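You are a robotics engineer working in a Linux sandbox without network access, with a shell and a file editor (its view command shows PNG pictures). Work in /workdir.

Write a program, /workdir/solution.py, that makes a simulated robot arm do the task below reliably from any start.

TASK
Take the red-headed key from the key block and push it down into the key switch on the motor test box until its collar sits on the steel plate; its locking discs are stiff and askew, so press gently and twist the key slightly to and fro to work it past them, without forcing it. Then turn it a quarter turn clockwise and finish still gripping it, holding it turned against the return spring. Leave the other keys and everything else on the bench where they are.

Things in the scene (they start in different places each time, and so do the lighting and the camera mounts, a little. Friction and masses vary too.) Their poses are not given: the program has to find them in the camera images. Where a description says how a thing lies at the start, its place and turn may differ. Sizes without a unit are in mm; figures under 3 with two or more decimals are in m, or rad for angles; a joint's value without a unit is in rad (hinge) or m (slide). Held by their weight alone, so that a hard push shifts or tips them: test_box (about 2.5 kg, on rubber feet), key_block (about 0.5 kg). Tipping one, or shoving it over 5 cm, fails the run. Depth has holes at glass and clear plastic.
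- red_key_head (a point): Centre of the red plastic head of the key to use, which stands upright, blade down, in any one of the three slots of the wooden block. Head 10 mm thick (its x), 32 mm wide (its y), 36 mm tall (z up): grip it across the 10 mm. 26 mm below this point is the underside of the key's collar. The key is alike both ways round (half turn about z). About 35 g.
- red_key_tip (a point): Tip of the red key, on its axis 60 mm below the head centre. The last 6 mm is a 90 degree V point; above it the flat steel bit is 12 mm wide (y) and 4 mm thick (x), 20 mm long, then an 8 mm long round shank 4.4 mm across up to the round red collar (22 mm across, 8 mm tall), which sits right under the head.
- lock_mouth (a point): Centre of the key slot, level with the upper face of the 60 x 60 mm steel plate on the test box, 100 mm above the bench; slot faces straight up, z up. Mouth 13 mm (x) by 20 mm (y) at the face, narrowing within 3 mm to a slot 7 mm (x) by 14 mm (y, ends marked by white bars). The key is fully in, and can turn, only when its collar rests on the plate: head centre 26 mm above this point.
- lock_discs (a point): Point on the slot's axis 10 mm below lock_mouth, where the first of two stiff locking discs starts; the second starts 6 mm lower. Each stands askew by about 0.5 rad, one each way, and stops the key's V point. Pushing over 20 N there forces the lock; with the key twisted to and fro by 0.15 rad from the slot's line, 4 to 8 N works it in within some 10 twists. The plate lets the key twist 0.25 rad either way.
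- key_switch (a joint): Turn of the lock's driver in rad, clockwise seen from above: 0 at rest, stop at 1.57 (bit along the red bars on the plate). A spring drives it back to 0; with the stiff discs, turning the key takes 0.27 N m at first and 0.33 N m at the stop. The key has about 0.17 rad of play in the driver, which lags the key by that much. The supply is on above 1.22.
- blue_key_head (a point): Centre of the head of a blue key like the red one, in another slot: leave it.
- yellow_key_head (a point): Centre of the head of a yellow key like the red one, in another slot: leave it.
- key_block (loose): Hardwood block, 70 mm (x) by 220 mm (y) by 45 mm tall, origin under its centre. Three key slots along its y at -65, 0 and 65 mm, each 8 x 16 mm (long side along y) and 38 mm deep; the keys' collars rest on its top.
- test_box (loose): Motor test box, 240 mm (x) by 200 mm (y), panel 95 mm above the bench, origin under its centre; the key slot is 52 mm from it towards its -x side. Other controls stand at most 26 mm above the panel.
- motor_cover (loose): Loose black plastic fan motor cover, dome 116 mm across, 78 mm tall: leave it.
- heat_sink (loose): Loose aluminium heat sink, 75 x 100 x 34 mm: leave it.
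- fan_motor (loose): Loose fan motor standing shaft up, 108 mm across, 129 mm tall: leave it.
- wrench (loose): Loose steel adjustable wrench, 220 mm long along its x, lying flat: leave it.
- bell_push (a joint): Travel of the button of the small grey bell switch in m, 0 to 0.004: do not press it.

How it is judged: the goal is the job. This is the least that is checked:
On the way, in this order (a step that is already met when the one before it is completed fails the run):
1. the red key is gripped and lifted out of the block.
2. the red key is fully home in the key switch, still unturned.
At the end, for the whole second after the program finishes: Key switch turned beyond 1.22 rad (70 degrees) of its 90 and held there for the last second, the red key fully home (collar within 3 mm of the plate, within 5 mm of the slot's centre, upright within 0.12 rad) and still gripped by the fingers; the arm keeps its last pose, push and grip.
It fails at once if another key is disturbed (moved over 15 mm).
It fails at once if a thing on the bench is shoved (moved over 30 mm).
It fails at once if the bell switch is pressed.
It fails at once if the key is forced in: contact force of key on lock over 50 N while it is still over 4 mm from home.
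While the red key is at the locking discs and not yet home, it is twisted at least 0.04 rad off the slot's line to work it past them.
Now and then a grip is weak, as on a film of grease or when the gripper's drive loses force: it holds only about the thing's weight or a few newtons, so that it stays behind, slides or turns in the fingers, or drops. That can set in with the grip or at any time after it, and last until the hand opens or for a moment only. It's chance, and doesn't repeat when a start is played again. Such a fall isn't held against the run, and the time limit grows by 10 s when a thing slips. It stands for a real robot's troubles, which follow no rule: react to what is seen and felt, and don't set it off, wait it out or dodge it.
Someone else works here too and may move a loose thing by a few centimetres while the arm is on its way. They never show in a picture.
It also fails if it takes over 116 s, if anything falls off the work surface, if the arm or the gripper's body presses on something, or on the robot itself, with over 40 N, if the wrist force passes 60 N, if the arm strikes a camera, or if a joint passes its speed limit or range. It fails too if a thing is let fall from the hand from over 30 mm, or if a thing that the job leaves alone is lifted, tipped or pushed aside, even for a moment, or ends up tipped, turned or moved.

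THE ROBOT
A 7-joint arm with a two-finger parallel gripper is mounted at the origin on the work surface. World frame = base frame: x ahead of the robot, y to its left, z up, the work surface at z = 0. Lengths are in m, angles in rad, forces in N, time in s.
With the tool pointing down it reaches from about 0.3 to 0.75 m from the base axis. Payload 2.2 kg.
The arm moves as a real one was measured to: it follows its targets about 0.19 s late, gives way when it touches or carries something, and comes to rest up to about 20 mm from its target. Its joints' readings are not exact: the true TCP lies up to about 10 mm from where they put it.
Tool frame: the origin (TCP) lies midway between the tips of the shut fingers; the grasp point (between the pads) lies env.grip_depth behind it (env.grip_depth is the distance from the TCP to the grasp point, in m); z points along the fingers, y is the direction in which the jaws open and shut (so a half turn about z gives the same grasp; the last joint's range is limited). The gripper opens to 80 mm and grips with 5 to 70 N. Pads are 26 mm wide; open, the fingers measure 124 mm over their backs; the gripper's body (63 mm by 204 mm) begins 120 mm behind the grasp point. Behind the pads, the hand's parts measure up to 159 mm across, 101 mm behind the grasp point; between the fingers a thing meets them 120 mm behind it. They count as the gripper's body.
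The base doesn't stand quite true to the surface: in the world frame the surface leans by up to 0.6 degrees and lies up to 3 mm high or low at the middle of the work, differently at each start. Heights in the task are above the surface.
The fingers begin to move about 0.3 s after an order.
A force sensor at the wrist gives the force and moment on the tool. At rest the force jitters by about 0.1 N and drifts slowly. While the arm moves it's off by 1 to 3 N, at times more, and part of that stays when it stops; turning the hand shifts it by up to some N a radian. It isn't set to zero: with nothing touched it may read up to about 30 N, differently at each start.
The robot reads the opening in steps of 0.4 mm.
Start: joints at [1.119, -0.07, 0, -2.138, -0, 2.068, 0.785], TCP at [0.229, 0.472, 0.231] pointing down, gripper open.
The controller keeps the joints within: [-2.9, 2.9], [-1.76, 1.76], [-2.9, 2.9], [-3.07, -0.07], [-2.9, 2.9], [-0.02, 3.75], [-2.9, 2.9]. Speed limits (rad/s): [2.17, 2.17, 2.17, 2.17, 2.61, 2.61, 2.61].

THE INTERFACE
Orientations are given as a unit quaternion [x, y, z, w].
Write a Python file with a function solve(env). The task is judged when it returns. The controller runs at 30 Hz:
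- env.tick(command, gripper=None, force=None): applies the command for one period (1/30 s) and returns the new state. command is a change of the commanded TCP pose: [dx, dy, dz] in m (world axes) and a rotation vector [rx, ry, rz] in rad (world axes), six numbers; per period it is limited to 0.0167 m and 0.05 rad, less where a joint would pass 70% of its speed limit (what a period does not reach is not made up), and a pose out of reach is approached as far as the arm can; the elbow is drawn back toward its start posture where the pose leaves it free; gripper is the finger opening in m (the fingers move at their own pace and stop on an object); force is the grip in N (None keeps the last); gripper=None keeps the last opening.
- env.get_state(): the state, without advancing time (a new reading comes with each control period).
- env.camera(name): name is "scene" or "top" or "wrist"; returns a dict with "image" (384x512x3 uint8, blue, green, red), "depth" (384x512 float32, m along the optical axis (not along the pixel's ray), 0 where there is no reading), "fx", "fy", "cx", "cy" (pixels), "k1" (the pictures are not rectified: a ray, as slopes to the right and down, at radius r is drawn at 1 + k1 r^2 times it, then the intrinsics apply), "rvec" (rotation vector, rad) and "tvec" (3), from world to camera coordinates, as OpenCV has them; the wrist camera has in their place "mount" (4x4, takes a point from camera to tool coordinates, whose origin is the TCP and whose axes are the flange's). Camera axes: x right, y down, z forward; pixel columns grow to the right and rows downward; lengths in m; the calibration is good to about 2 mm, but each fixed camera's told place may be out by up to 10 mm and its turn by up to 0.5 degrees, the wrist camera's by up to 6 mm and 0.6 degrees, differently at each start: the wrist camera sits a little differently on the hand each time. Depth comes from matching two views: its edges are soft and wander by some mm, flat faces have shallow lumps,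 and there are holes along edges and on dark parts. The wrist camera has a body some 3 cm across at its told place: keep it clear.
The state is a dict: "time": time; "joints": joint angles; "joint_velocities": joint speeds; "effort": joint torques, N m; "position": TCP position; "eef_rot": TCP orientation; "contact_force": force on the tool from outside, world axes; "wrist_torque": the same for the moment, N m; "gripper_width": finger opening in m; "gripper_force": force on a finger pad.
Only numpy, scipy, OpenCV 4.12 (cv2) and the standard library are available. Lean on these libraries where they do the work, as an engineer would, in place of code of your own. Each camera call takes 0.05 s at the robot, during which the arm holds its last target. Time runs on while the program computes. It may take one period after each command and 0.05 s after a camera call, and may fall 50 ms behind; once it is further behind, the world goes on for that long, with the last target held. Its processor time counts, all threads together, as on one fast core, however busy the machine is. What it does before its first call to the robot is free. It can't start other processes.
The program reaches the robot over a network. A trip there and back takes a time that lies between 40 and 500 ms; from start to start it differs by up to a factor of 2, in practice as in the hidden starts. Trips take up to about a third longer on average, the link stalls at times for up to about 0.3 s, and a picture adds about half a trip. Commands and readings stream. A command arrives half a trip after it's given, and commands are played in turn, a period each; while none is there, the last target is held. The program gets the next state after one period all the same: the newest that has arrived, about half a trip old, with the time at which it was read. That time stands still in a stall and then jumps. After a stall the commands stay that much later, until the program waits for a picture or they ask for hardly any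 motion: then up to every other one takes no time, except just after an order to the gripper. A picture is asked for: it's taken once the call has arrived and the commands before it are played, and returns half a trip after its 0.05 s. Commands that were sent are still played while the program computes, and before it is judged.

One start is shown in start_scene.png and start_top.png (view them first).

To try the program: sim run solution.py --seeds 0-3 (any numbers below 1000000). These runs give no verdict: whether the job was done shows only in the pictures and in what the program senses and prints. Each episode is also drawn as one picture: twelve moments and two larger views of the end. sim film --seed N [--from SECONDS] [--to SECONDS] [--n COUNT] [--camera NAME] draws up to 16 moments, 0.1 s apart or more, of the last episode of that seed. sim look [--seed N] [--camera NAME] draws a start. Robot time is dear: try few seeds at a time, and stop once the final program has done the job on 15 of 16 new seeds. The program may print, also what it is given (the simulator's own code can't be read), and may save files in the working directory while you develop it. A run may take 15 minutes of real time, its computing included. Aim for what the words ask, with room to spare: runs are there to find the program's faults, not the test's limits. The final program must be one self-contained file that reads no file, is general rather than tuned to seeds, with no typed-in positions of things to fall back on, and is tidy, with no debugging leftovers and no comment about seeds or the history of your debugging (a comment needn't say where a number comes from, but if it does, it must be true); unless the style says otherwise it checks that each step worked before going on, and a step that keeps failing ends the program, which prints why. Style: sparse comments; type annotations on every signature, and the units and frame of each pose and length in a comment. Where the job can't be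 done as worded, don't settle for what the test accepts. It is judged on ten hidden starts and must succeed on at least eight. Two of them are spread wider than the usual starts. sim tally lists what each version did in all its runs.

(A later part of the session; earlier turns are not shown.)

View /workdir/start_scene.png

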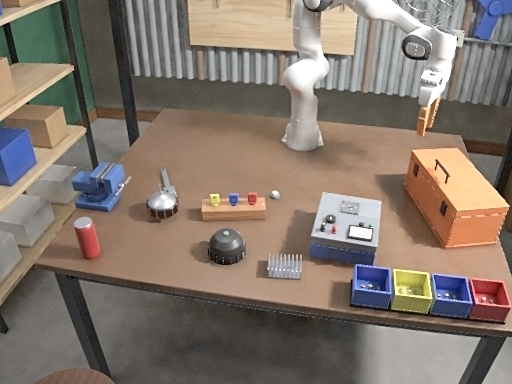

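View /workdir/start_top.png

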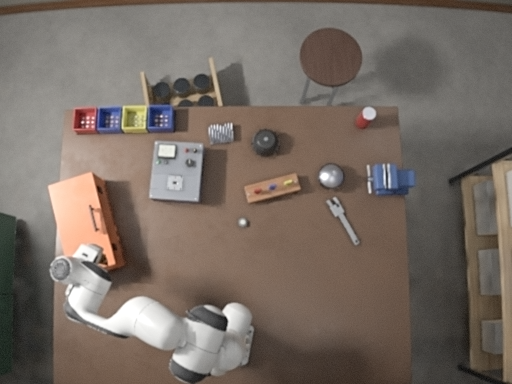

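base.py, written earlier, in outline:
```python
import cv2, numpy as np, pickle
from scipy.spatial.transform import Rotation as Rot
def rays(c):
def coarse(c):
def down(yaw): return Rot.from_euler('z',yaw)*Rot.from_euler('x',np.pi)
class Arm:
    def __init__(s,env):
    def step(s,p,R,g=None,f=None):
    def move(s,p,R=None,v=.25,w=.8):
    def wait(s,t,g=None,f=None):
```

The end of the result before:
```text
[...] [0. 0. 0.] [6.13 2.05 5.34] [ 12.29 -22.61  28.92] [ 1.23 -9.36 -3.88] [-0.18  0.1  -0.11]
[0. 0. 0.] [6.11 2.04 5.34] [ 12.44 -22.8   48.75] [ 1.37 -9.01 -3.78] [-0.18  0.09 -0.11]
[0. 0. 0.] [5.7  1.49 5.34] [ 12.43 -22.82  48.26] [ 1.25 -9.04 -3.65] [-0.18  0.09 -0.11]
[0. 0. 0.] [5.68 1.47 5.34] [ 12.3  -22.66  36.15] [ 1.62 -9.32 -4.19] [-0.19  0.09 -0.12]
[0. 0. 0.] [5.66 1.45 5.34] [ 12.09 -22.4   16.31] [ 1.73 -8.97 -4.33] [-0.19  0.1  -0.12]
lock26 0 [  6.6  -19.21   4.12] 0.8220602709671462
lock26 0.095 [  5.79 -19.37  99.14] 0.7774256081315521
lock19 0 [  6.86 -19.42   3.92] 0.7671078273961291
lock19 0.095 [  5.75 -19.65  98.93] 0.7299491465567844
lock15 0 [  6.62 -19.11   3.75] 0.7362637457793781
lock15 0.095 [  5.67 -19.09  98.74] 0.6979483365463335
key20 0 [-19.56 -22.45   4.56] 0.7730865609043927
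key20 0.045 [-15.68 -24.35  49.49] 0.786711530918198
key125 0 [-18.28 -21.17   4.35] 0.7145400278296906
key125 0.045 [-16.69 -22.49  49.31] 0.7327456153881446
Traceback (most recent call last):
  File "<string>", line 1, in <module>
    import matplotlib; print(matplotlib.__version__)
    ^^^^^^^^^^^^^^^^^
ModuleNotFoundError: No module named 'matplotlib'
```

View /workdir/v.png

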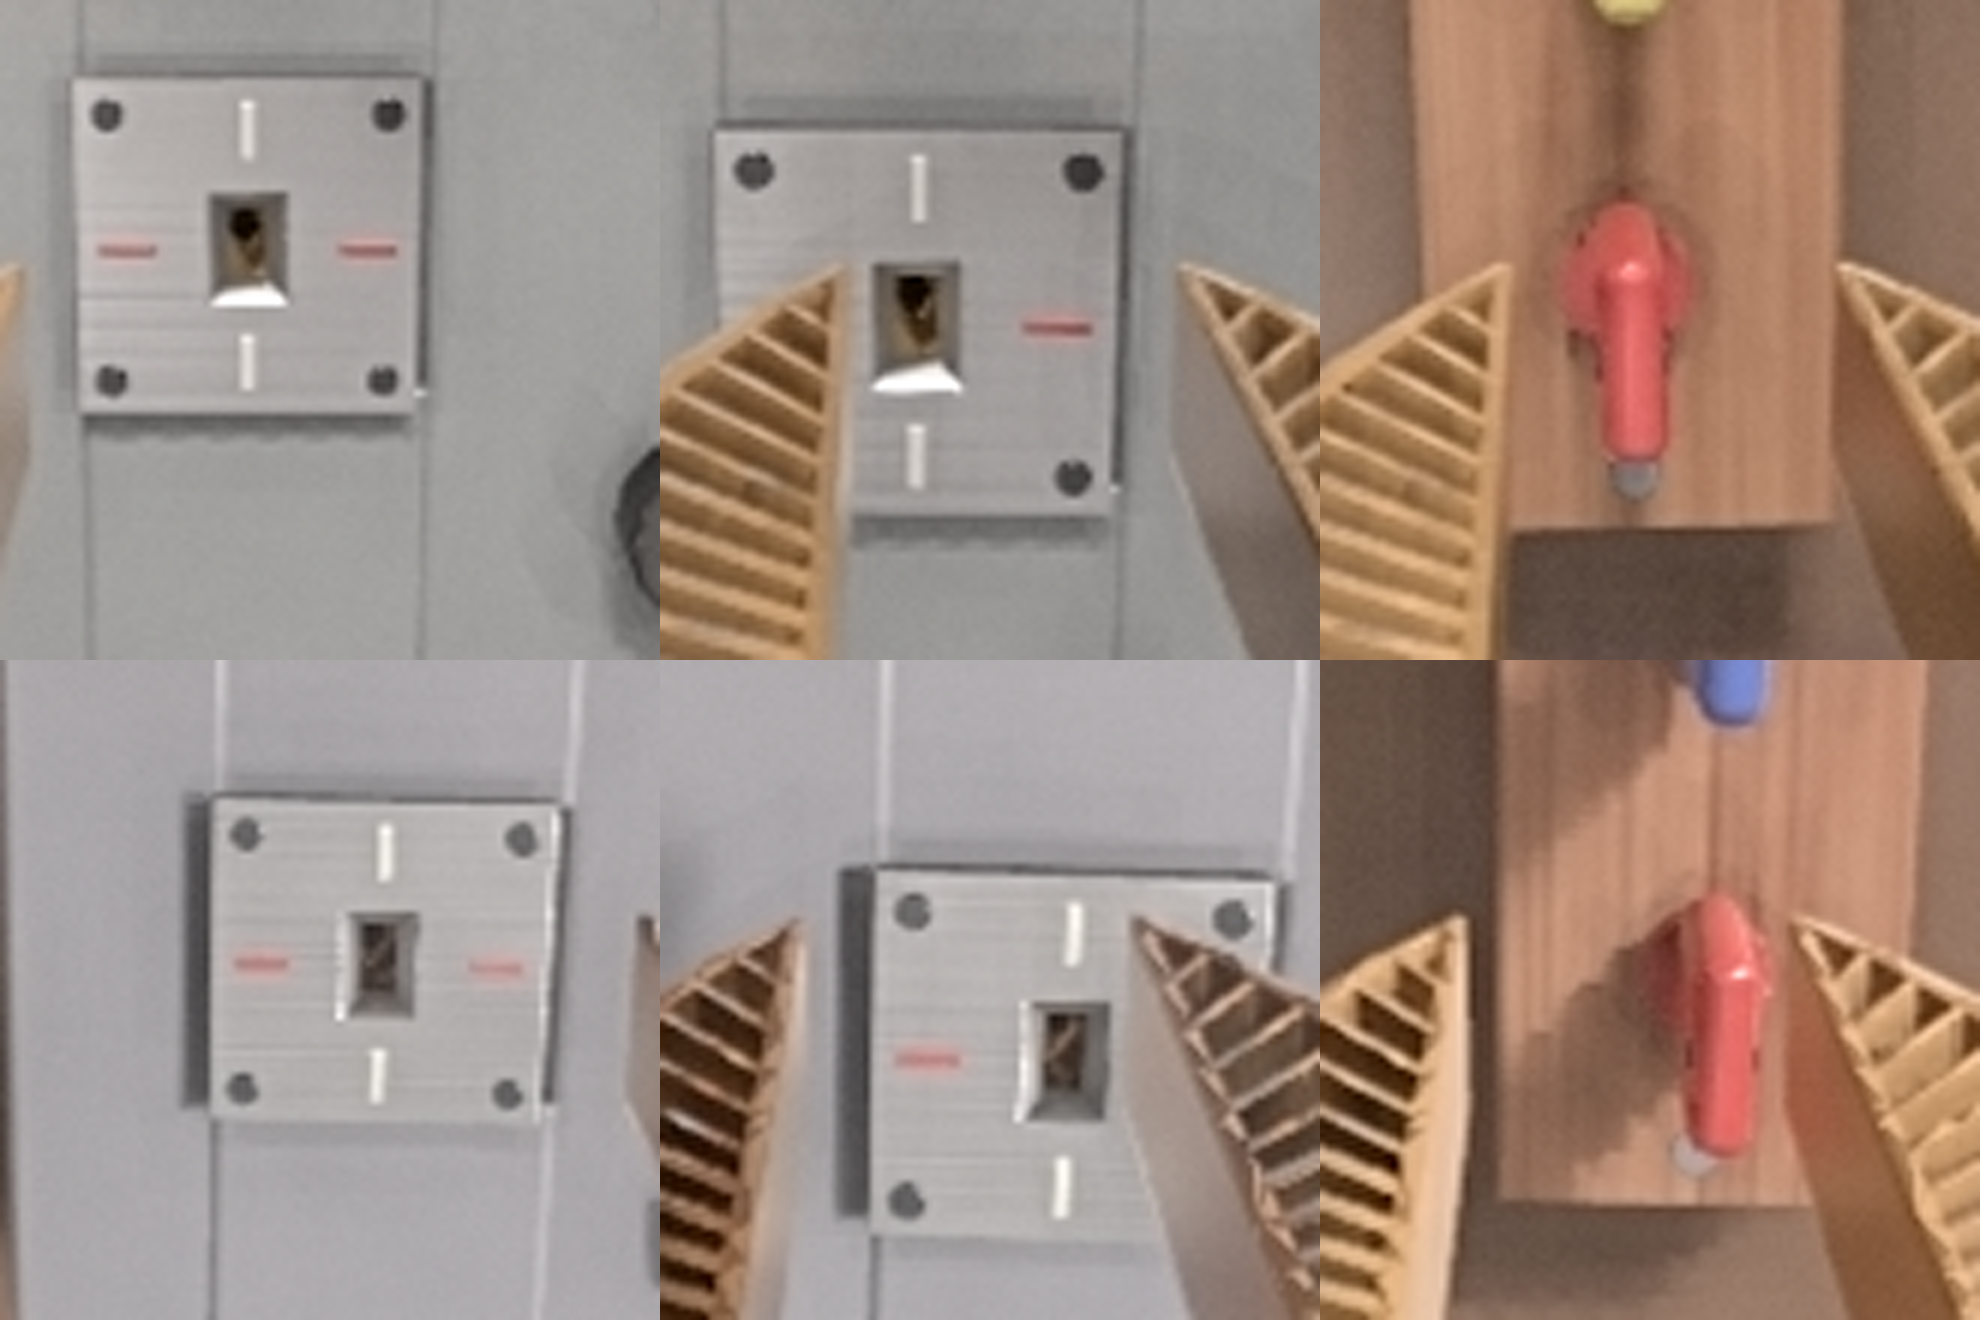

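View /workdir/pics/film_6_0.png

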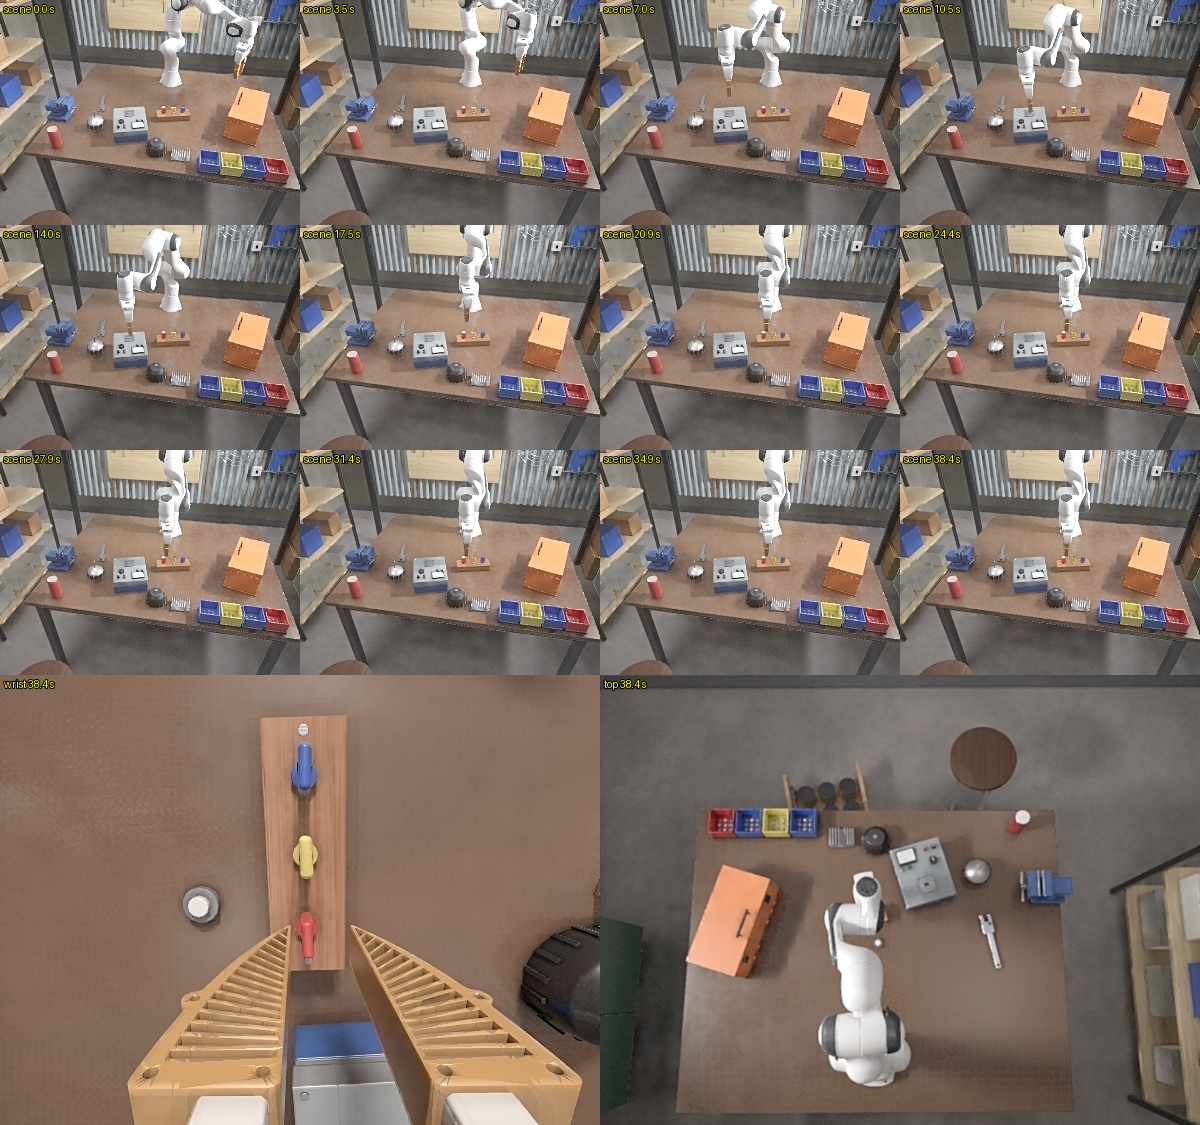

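```bash
cd /workdir; cat > a2.py <<'E'
from base import *
np.set_printoptions(precision=2,suppress=True,linewidth=200)
def T_of(c):
    T=np.eye(4);T[:3,:3]=Rot.from_quat(c['state']['eef_rot']).as_matrix();T[:3,3]=c['state']['position'];return T@c['mount']
def scat(P,C,i,j,lo,sc=5,n=(500,650)):
    im=np.full((*n,3),40,np.uint8)
    for k in range(-200,200,10):
        cv2.line(im,(int((k-lo[0])*sc),0),(int((k-lo[0])*sc),999),(200,200,200) if k==0 else (70,70,70));cv2.line(im,(0,int((k-lo[1])*sc)),(999,int((k-lo[1])*sc)),(200,200,200) if k==0 else(70,70,70))
    for p,c in zip(P*1e3,C): cv2.circle(im,(int((p[i]-lo[0])*sc),int((p[j]-lo[1])*sc)),1,tuple(map(int,c)),-1)
    return im
R=[]
for f in ['p0_89404','p0_58252','p0_100443','p0_88599']:
    c=pickle.load(open(f+'.pkl','rb'))['wrist'];M=c['mount']
    P=(rays(c)*c['depth'][...,None])@M[:3,:3].T+M[:3,3];m=(c['depth']>0)&(P[...,2]<.015)&(P[...,2]>-.085)
    if len(R)<2: R.append(np.hstack([scat(P[m],c['image'][m],1,2,(-65,-85)),scat(P[m],c['image'][m],0,2,(-65,-85)),scat(P[m],c['image'][m],1,0,(-65,-50))]))
    p=P[m]*1e3
    for z in(-70,-50,-30,-15):
        q=p[abs(p[:,2]-z)<8];print(f,z,[np.median(q[(abs(q[:,0])<5)&(q[:,1]*s>30)&(q[:,1]*s<47),1]).round(1) for s in(1,-1)],[np.percentile(q[q[:,1]*s>43,0],80).round(1) for s in(1,-1)])
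for f in('89404','58252'):
    l,p=pickle.load(open('logs/p1_%s.pkl'%f,'rb')); d={c['tag']:c for c in p}
    for t in('key20','key125'):
        c=d[t];T=T_of(c);W=(rays(c)*c['depth'][...,None])@T[:3,:3].T+T[:3,3]
        hsv=cv2.cvtColor(c['image'],cv2.COLOR_BGR2HSV);red=((hsv[...,0]<5)|(hsv[...,0]>170))&(hsv[...,1]>100)&(c['depth']>0)
        near=np.linalg.norm(W[...,:2]-c['state']['position'][:2],axis=-1)<.04
        o=np.median(W[red&near&(W[...,2]>.088)],0);print(t,o*1e3,np.percentile(hsv[red&near],[10,50,90],axis=0).ravel())
    m=near&(W[...,2]<.11)
    if len(R)<3:R.append(np.hstack([scat((W[m]-o)*[1,1,-1],c['image'][m],i,j,(-65,-40)) for i,j in((0,2),(1,2),(0,1))]))
    for t in('lock26','lock19','lock15'):
        c=d[t];T=T_of(c);W=(rays(c)*c['depth'][...,None])@T[:3,:3].T+T[:3,3]
        g=cv2.cvtColor(c['image'],cv2.COLOR_BGR2GRAY);bh=cv2.morphologyEx(g,cv2.MORPH_BLACKHAT,np.ones((11,11)))
        n,lb,st,ce=cv2.connectedComponentsWithStats((bh>45).astype(np.uint8));S=[]
        for i in range(1,n):
            if 10<st[i,4]<50 and abs(st[i,2]-st[i,3])<3:
                r=rays(c)[lb==i].mean(0)@T[:3,:3].T;w=T[:3,3]+r*(.1045-T[2,3])/r[2]
                if np.linalg.norm(w[:2]-c['state']['position'][:2])<.05:S.append(w[:2]*1e3)
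        S=np.array(S);print(t,S.mean(0),np.sort(np.linalg.norm(S[:,None]-S,axis=-1)[np.triu_indices(len(S),1)]))
cv2.imwrite('v.png',np.vstack(R))
E
python3 a2.py
```

View /workdir/v.png

```text
p0_89404 -70 [np.float64(43.2), np.float64(-37.2)] [np.float64(9.1), np.float64(8.8)]
p0_89404 -50 [np.float64(43.0), np.float64(-37.4)] [np.float64(8.3), np.float64(8.5)]
p0_89404 -30 [np.float64(42.8), np.float64(-37.4)] [np.float64(8.2), np.float64(8.3)]
p0_89404 -15 [np.float64(42.9), np.float64(-38.0)] [np.float64(8.2), np.float64(8.1)]
p0_58252 -70 [np.float64(36.9), np.float64(-43.2)] [np.float64(10.4), np.float64(9.8)]
p0_58252 -50 [np.float64(36.8), np.float64(-43.3)] [np.float64(10.0), np.float64(9.4)]
p0_58252 -30 [np.float64(37.0), np.float64(-43.4)] [np.float64(9.7), np.float64(9.4)]
p0_58252 -15 [np.float64(36.9), np.float64(-43.2)] [np.float64(9.2), np.float64(9.5)]
p0_100443 -70 [np.float64(42.2), np.float64(-38.5)] [np.float64(7.4), np.float64(7.7)]
p0_100443 -50 [np.float64(42.3), np.float64(-38.6)] [np.float64(6.9), np.float64(7.4)]
p0_100443 -30 [np.float64(41.9), np.float64(-38.6)] [np.float64(6.7), np.float64(7.0)]
p0_100443 -15 [np.float64(42.1), np.float64(-38.4)] [np.float64(6.2), np.float64(6.6)]
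p0_88599 -70 [np.float64(41.3), np.float64(-39.0)] [np.float64(12.6), np.float64(12.5)]
p0_88599 -50 [np.float64(41.4), np.float64(-39.2)] [np.float64(12.2), np.float64(12.1)]
p0_88599 -30 [np.float64(41.1), np.float64(-39.2)] [np.float64(11.9), np.float64(11.8)]
p0_88599 -15 [np.float64(40.7), np.float64(-39.3)] [np.float64(11.6), np.float64(11.7)]
key20 [502.21  -7.6   93.4 ] [  1.  129.  167.    2.  138.  191.    4.  151.  227.4]
key125 [502.22  -3.62  93.72] [  1. 132. 165.   2. 141. 192.   4. 151. 225.]
lock26 [ 614.6  -208.63] [48.3  48.44 68.15]
lock19 [ 613.45 -208.69] [30.71 31.5  38.04 48.52 48.62 68.45]
lock15 [ 616.21 -205.71] [48.31 48.69 68.51]
key20 [ 454.12 -377.41   93.06] [  1.  124.8 138.6   2.  137.  214.    4.  151.  238. ]
key125 [ 455.64 -376.22   92.69] [  1.  126.  127.4   2.  140.  209.    4.  154.  233. ]
lock26 [569.29 349.42] [48.12]
lock19 [568.04 351.51] [47.88]
lock15 [567.47 352.7 ] [47.75]
```

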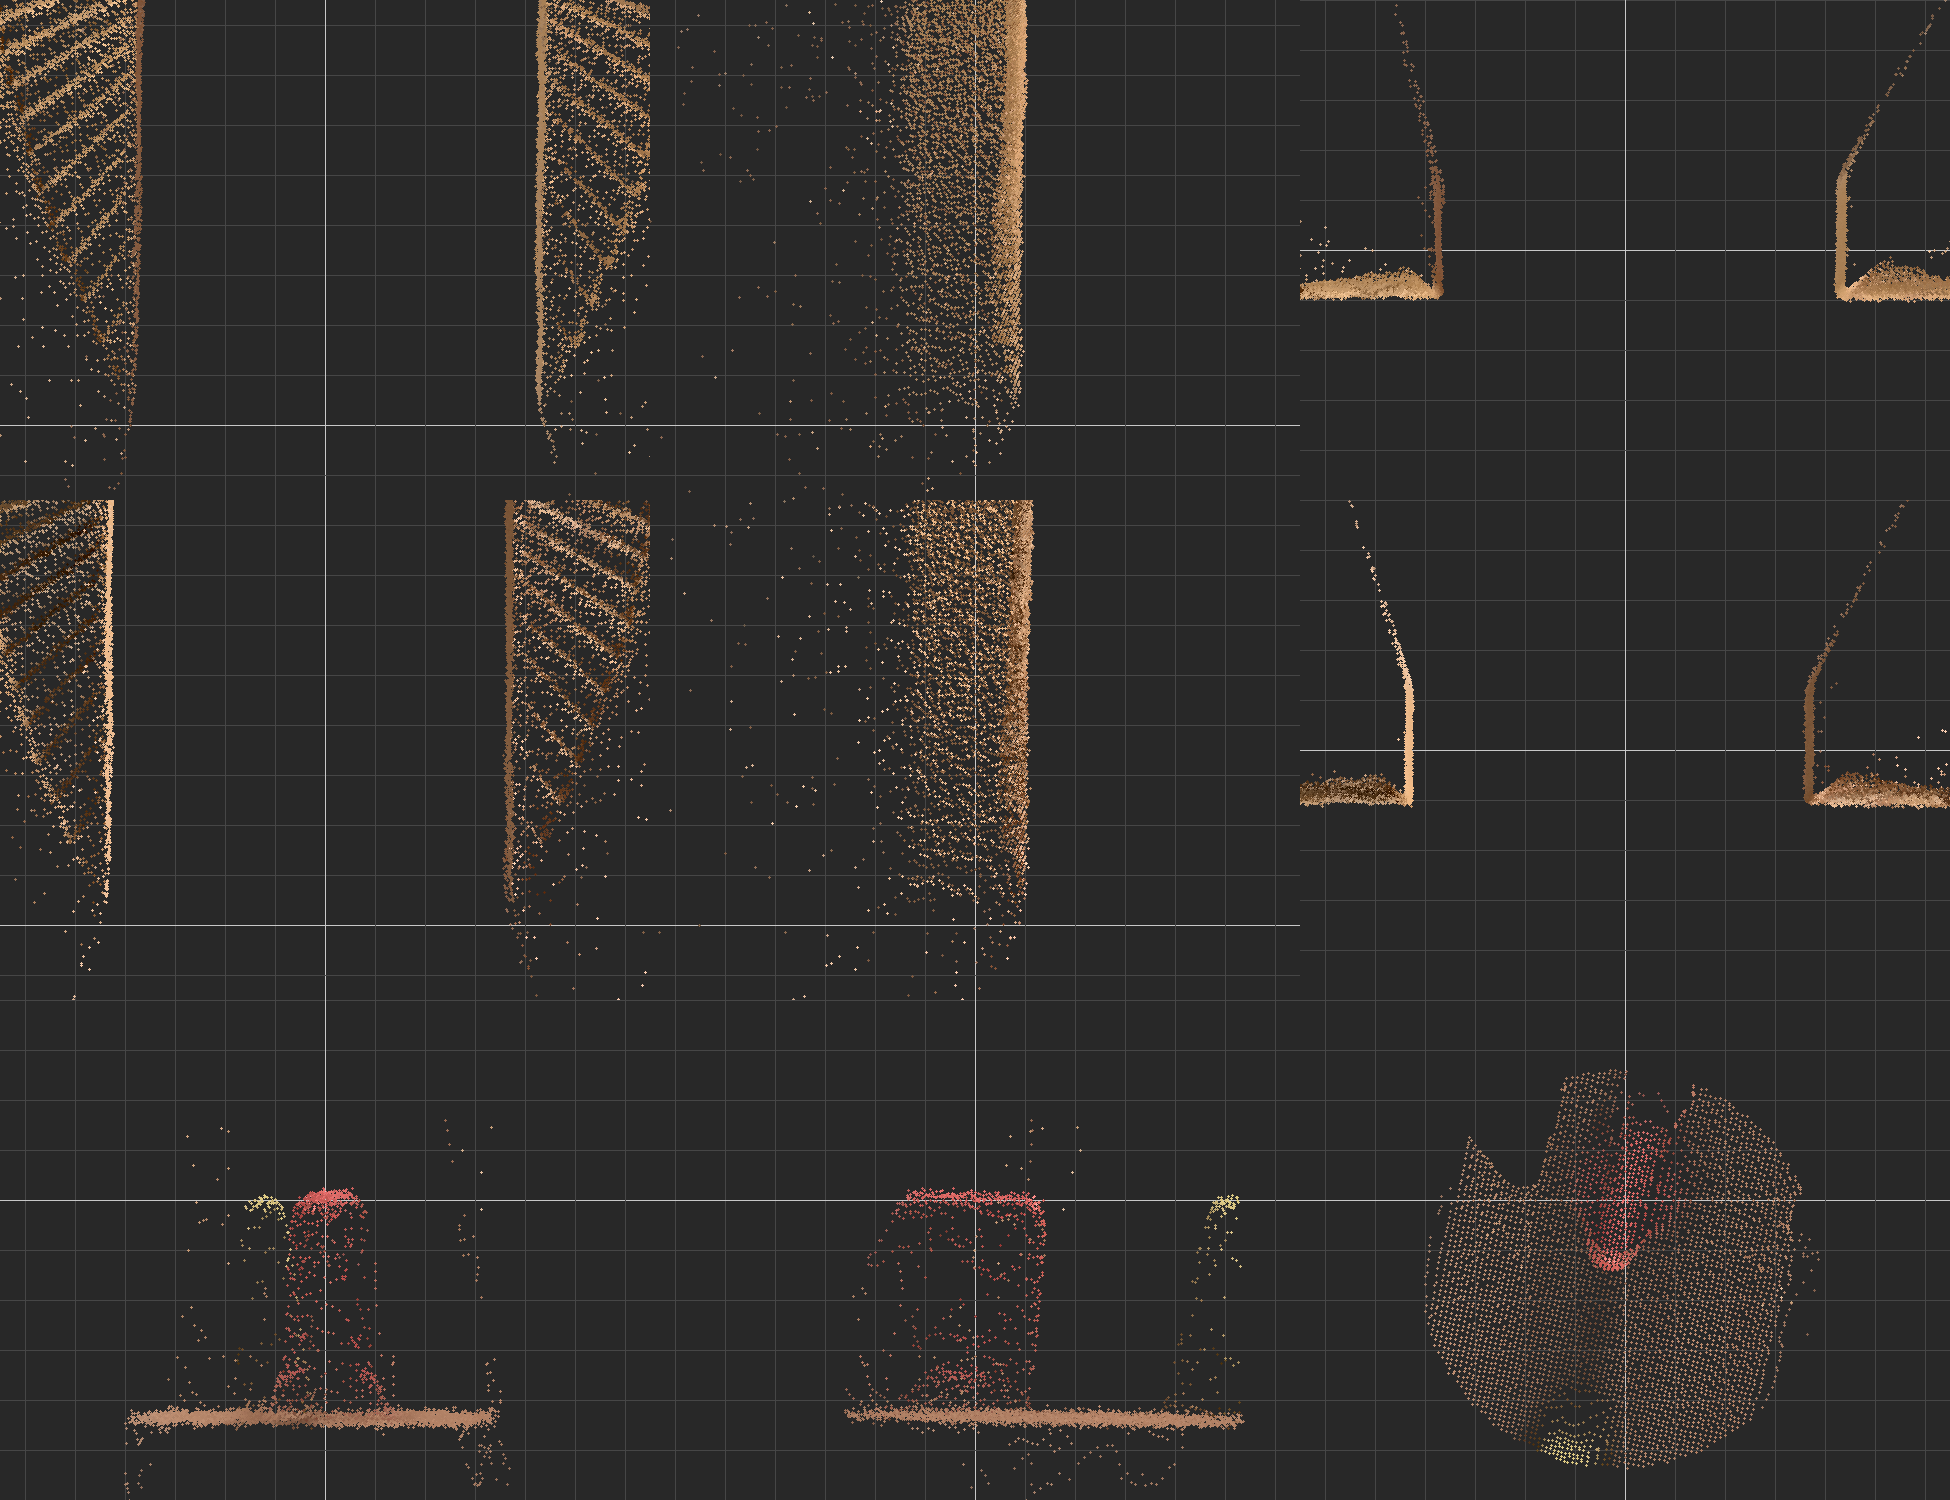

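```bash
cd /workdir; cat > a3.py <<'E'
exec(open('a2.py').read().split('R=[]')[0])
R=[]
for f in ['p0_89404','p0_58252','p0_88599']:
    c=pickle.load(open(f+'.pkl','rb'))['wrist'];M=c['mount']
    P=(rays(c)*c['depth'][...,None])@M[:3,:3].T+M[:3,3];m=(c['depth']>0)&(P[...,2]<-.06)
    R.append(np.hstack([scat(P[m],c['image'][m],1,2,(-125,-155)),scat(P[m],c['image'][m],0,2,(-65,-155)),cv2.resize(c['image'][217:,:217],(650,500),interpolation=cv2.INTER_CUBIC)]))
cv2.imwrite('v.png',np.vstack(R))
E
python3 a3.py
```

View /workdir/v.png

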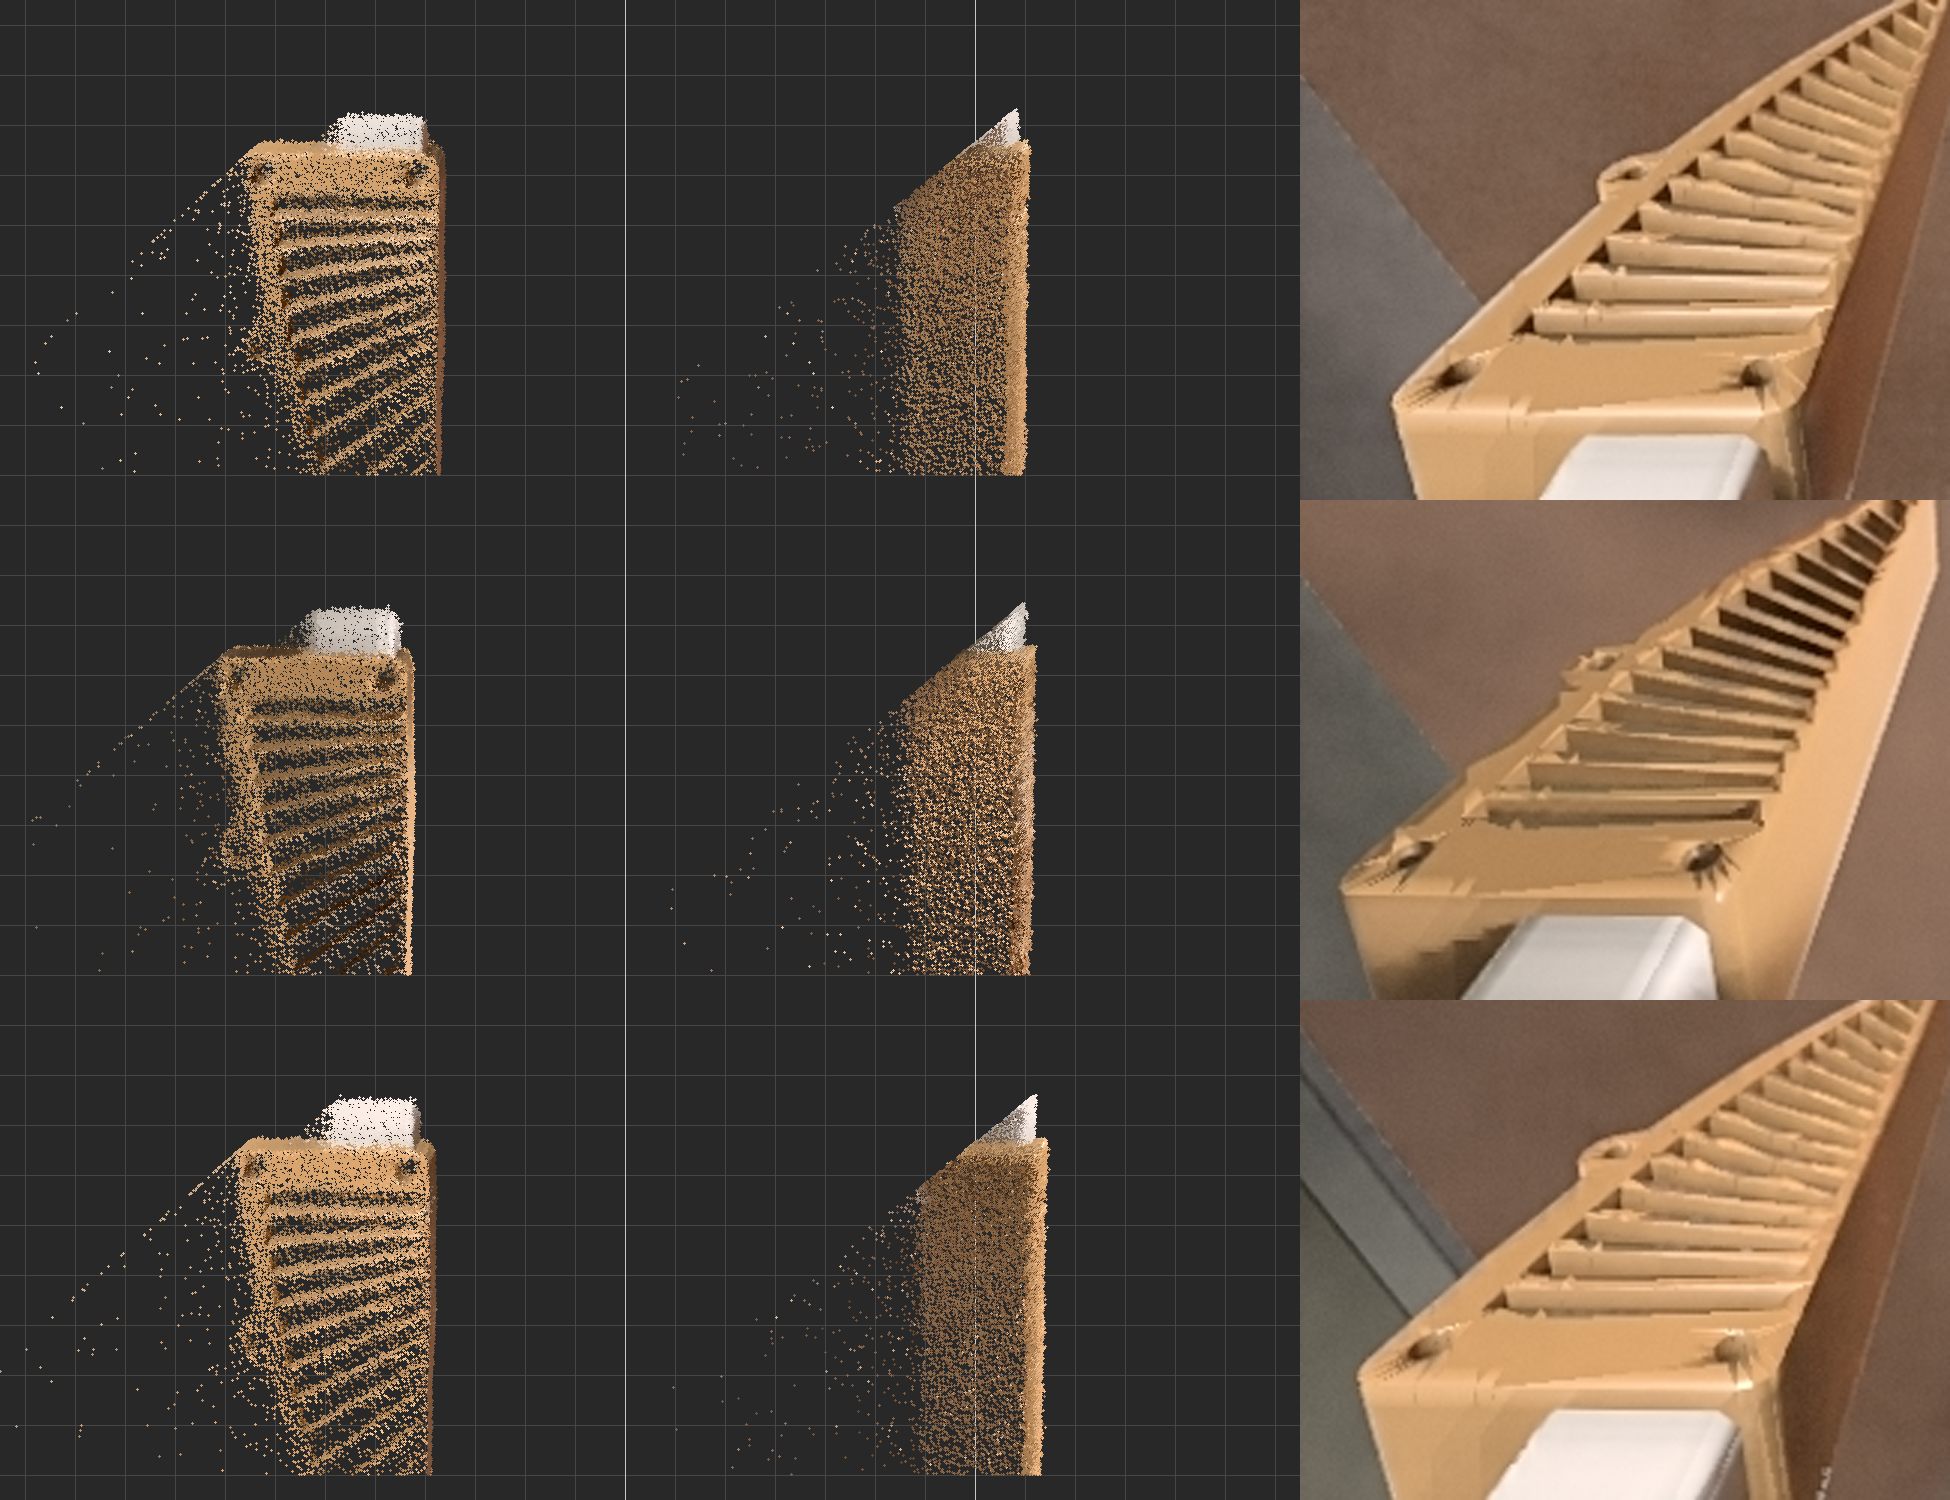

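```bash
cd /workdir; cat > vis.py <<'E'
from __future__ import annotations

from collections import deque
from typing import Any, Callable, NamedTuple

import cv2
import numpy as np
from scipy.optimize import least_squares
from scipy.spatial.transform import Rotation

cv2.setNumThreads(1)
Array = np.ndarray
DT = 1 / 30
UP = np.array([0.0, 0.0, 1.0])
FINGER_FRONT = 0.0123
FINGER_ROOT = -0.1245


class Pose(NamedTuple):
    p: Array
    r: Rotation

    def __matmul__(self, other: Pose) -> Pose:
        return Pose(self.apply(other.p), self.r * other.r)

    def apply(self, points: Array) -> Array:
        return points @ self.r.as_matrix().T + self.p

    def inv(self) -> Pose:
        return Pose(-self.r.inv().apply(self.p), self.r.inv())

    def axis(self, index: int) -> Array:
        return self.r.as_matrix()[:, index]


def down(yaw: float) -> Rotation:
    return Rotation.from_euler("xz", [np.pi, yaw])


def yaw_of(r: Rotation) -> float:
    x = r.as_matrix()[:, 0]
    return float(np.arctan2(x[1], x[0]))

_RAYS = {}
class View:
    def __init__(self, shot: dict[str, Any], pose: Pose) -> None:
        self.image, self.depth, self.pose = shot["image"], shot["depth"], pose
        self.K = np.array([[shot["fx"], 0, shot["cx"]], [0, shot["fy"], shot["cy"]], [0, 0, 1]])
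        self.dist = np.array([shot["k1"], 0, 0, 0])
        h, w = self.depth.shape
        if shot["fx"] not in _RAYS:
            pixels = np.mgrid[:h, :w][::-1].reshape(2, -1).T.astype(np.float32)
            slopes = cv2.undistortPoints(pixels[:, None], self.K, self.dist).reshape(h, w, 2)
            _RAYS[shot["fx"]] = np.dstack([slopes, np.ones((h, w), np.float32)])
        self.rays = cv2.transform(_RAYS[shot["fx"]], pose.r.as_matrix())
        self.points = self.rays * self.depth[..., None] + pose.p.astype(np.float32)
        self.valid = self.depth > 0

    def red(self) -> Array:
        hsv = cv2.cvtColor(self.image, cv2.COLOR_BGR2HSV)
        return ((hsv[..., 0] < 5) | (hsv[..., 0] > 170)) & (hsv[..., 1] > 90) & (hsv[..., 2] > 50)

    def flatten(self, centre: Array, yaw: float, half: int, step: float) -> Array:
        axes = Rotation.from_euler("z", yaw).as_matrix()[:, :2] * step
        plane = np.c_[axes, centre - half * axes.sum(1) - self.pose.p]
        to_camera = self.pose.r.inv().as_matrix() @ plane
        maps = cv2.initUndistortRectifyMap(self.K, self.dist, np.linalg.inv(to_camera), np.eye(3), (2 * half + 1,) * 2, cv2.CV_32FC1)
        return cv2.remap(self.image, *maps, cv2.INTER_LINEAR), cv2.remap(self.points[..., 2], *maps, cv2.INTER_NEAREST)


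def calibrate_mount(shot: dict[str, Any], width: float) -> Pose:
    mount = Pose(shot["mount"][:3, 3], Rotation.from_matrix(shot["mount"][:3, :3]))
    view = View(shot, mount)
    near = cv2.erode((view.points[..., 2] < 0.0).astype(np.uint8), np.ones((7, 7))) > 0
    pts = view.points[near & view.valid][::3].astype(float)
    shaft = pts[(pts[:, 2] > -0.11) & (pts[:, 2] < -0.02)]
    front = np.percentile(shaft[:, 0], 70)
    inner = shaft[shaft[:, 0] < front - 0.008, 1]
    root = pts[(pts[:, 0] < front - 0.003) & (abs(pts[:, 1]) > width / 2 + 0.025) & (pts[:, 2] < -0.11), 2]
    x = np.array([FINGER_FRONT - front, -(np.median(inner[inner > 0]) + np.median(inner[inner < 0])) / 2,
                  FINGER_ROOT - np.median(root), 0, 0, 0])

    def gaps(x: Array) -> Array:
        q = Pose(x[:3], Rotation.from_rotvec(x[3:])).apply(pts)
        return np.c_[q[:, 0] - FINGER_FRONT, abs(q[:, 1]) - width / 2, q[:, 2] - FINGER_ROOT]

    for _ in range(2):
        gx, gy, gz = gaps(x).T
        faces = np.c_[(abs(gx) < 0.004) & (gy > 0.003) & (gz > 0.015),
                      (abs(gy) < 0.003) & (gx < -0.005) & (gx > -0.02) & (gz > 0.006),
                      (abs(gz) < 0.003) & (gx < -0.003) & (gy > 0.026)]
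        x = least_squares(lambda x: gaps(x)[faces], x, method="lm", xtol=1e-3).x
    return Pose(x[:3], Rotation.from_rotvec(x[3:])) @ mount
E
cat > a4.py <<'E'
from vis import *
import pickle,time
np.set_printoptions(precision=2,suppress=True,linewidth=200)
R=[]
for f in ['89404','58252','100443','88599']:
    d=pickle.load(open('p0_'+f+'.pkl','rb'));c=d['wrist']
    told=Pose(c["mount"][:3, 3], Rotation.from_matrix(c["mount"][:3, :3]))
    t=time.process_time();m=calibrate_mount(c,d['state']['gripper_width']);e=m@told.inv();print(f,e.p*1e3,e.r.as_rotvec()*1e3,(m.p-told.p)*1e3,time.process_time()-t)
    im=cv2.resize(c['image'],None,fx=8,fy=8,interpolation=cv2.INTER_CUBIC);v=View(c,m)
    for x in(-.013,.013):
        for y in(-.04,.04):
            for z in (0,-.01,-.02):
                u=cv2.projectPoints(m.inv().apply(np.array([[x,y,z]])),np.zeros(3),np.zeros(3),v.K,v.dist)[0].ravel();cv2.circle(im,tuple(((u+.5)*8).astype(int)),3,(0,255,0),-1)
    R.append(im[195*8:265*8,205*8:345*8])
    if f in('89404','58252'):
        l,p=pickle.load(open('logs/p1_%s.pkl'%f,'rb'))
        for c in p[1:]:
            if c['state']['gripper_width']>.03:
                e=calibrate_mount(c,c['state']['gripper_width'])@told.inv();print('   ',c['tag'],e.p*1e3,e.r.as_rotvec()*1e3,end=' ')
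                v=View(c,Pose(c['state']['position'],Rotation.from_quat(c['state']['eef_rot']))@m);W=v.points;k=v.valid&(abs(W[...,2])<.015);o=c['state']['position'][:2]
                for tol in(.005,.003,.002,.002):
                    q=W[k];a=np.linalg.lstsq(np.c_[q[:,:2]-o,np.ones(len(q))],q[:,2],rcond=None)[0];h=W[...,2]-(W[...,:2]-o)@a[:2]-a[2];k=abs(h)<tol
                print(a*1e3)
cv2.imwrite('v.png',np.vstack([np.hstack(R[:2]),np.hstack(R[2:])]))
E
OMP_NUM_THREADS=1 python3 a4.py
```

View /workdir/v.png

```text
89404 [ 5.81 -2.56  0.29] [-7.86 20.71  1.41] [ 1.98 -3.92 -1.11] 0.057075412999999964
    open80 [ 5.89 -2.57  0.28] [-7.97 21.47  1.61] [30.77 17.18  7.14]
    lock26 [ 5.84 -2.57  0.31] [-8.19 20.77  1.68] [-7.23  1.23  3.91]
    lock19 [ 5.8 -2.5  0.3] [-8.33 20.36  1.21] [-7.96 -1.83  4.23]
    lock15 [ 5.84 -2.6   0.35] [-7.54 20.73  1.14] [-7.8  -1.55  4.2 ]
    open40 [ 5.63 -2.05  0.21] [-10.29  19.23   0.06] [-7.27 -1.82  4.29]
    key20 [ 5.57 -2.12  0.22] [-9.87 18.51  0.19] [1.24 1.57 4.76]
    key125 [ 5.58 -2.08  0.25] [-9.78 18.51  0.44] [1.4  4.06 4.89]
58252 [ 4.64  3.28 -0.2 ] [-1.68 21.88  3.5 ] [ 0.62  3.22 -1.76] 0.022879976000000024
    open80 [ 4.63  3.23 -0.13] [-1.73 21.88  3.95] [22.67 11.69  6.56]
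    lock26 [ 4.62  3.25 -0.19] [-1.9  21.55  3.7 ] [9.46 2.56 4.39]
    lock19 [ 4.69  3.32 -0.22] [-2.92 22.51  3.64] [9.74 2.26 4.03]
    lock15 [ 4.73  3.32 -0.27] [-2.77 22.96  3.25] [9.48 2.55 3.87]
    open40 [ 4.36  3.44 -0.16] [-2.33 18.9   3.25] [10.04  1.56  3.84]
    key20 [ 4.24  3.41 -0.17] [-1.97 17.63  4.32] [-9.5  -2.89  4.88]
    key125 [ 4.3   3.48 -0.2 ] [-2.38 18.27  3.61] [-8.26 -1.72  4.55]
100443 [ 7.27 -1.98 -2.62] [ 3.2  20.29 -3.79] [ 3.45 -1.66 -4.12] 0.017920270999999932
88599 [ 2.27 -0.68  1.09] [-7.51 22.02 -0.63] [-1.83 -2.12 -0.42] 0.018424140000000033
```

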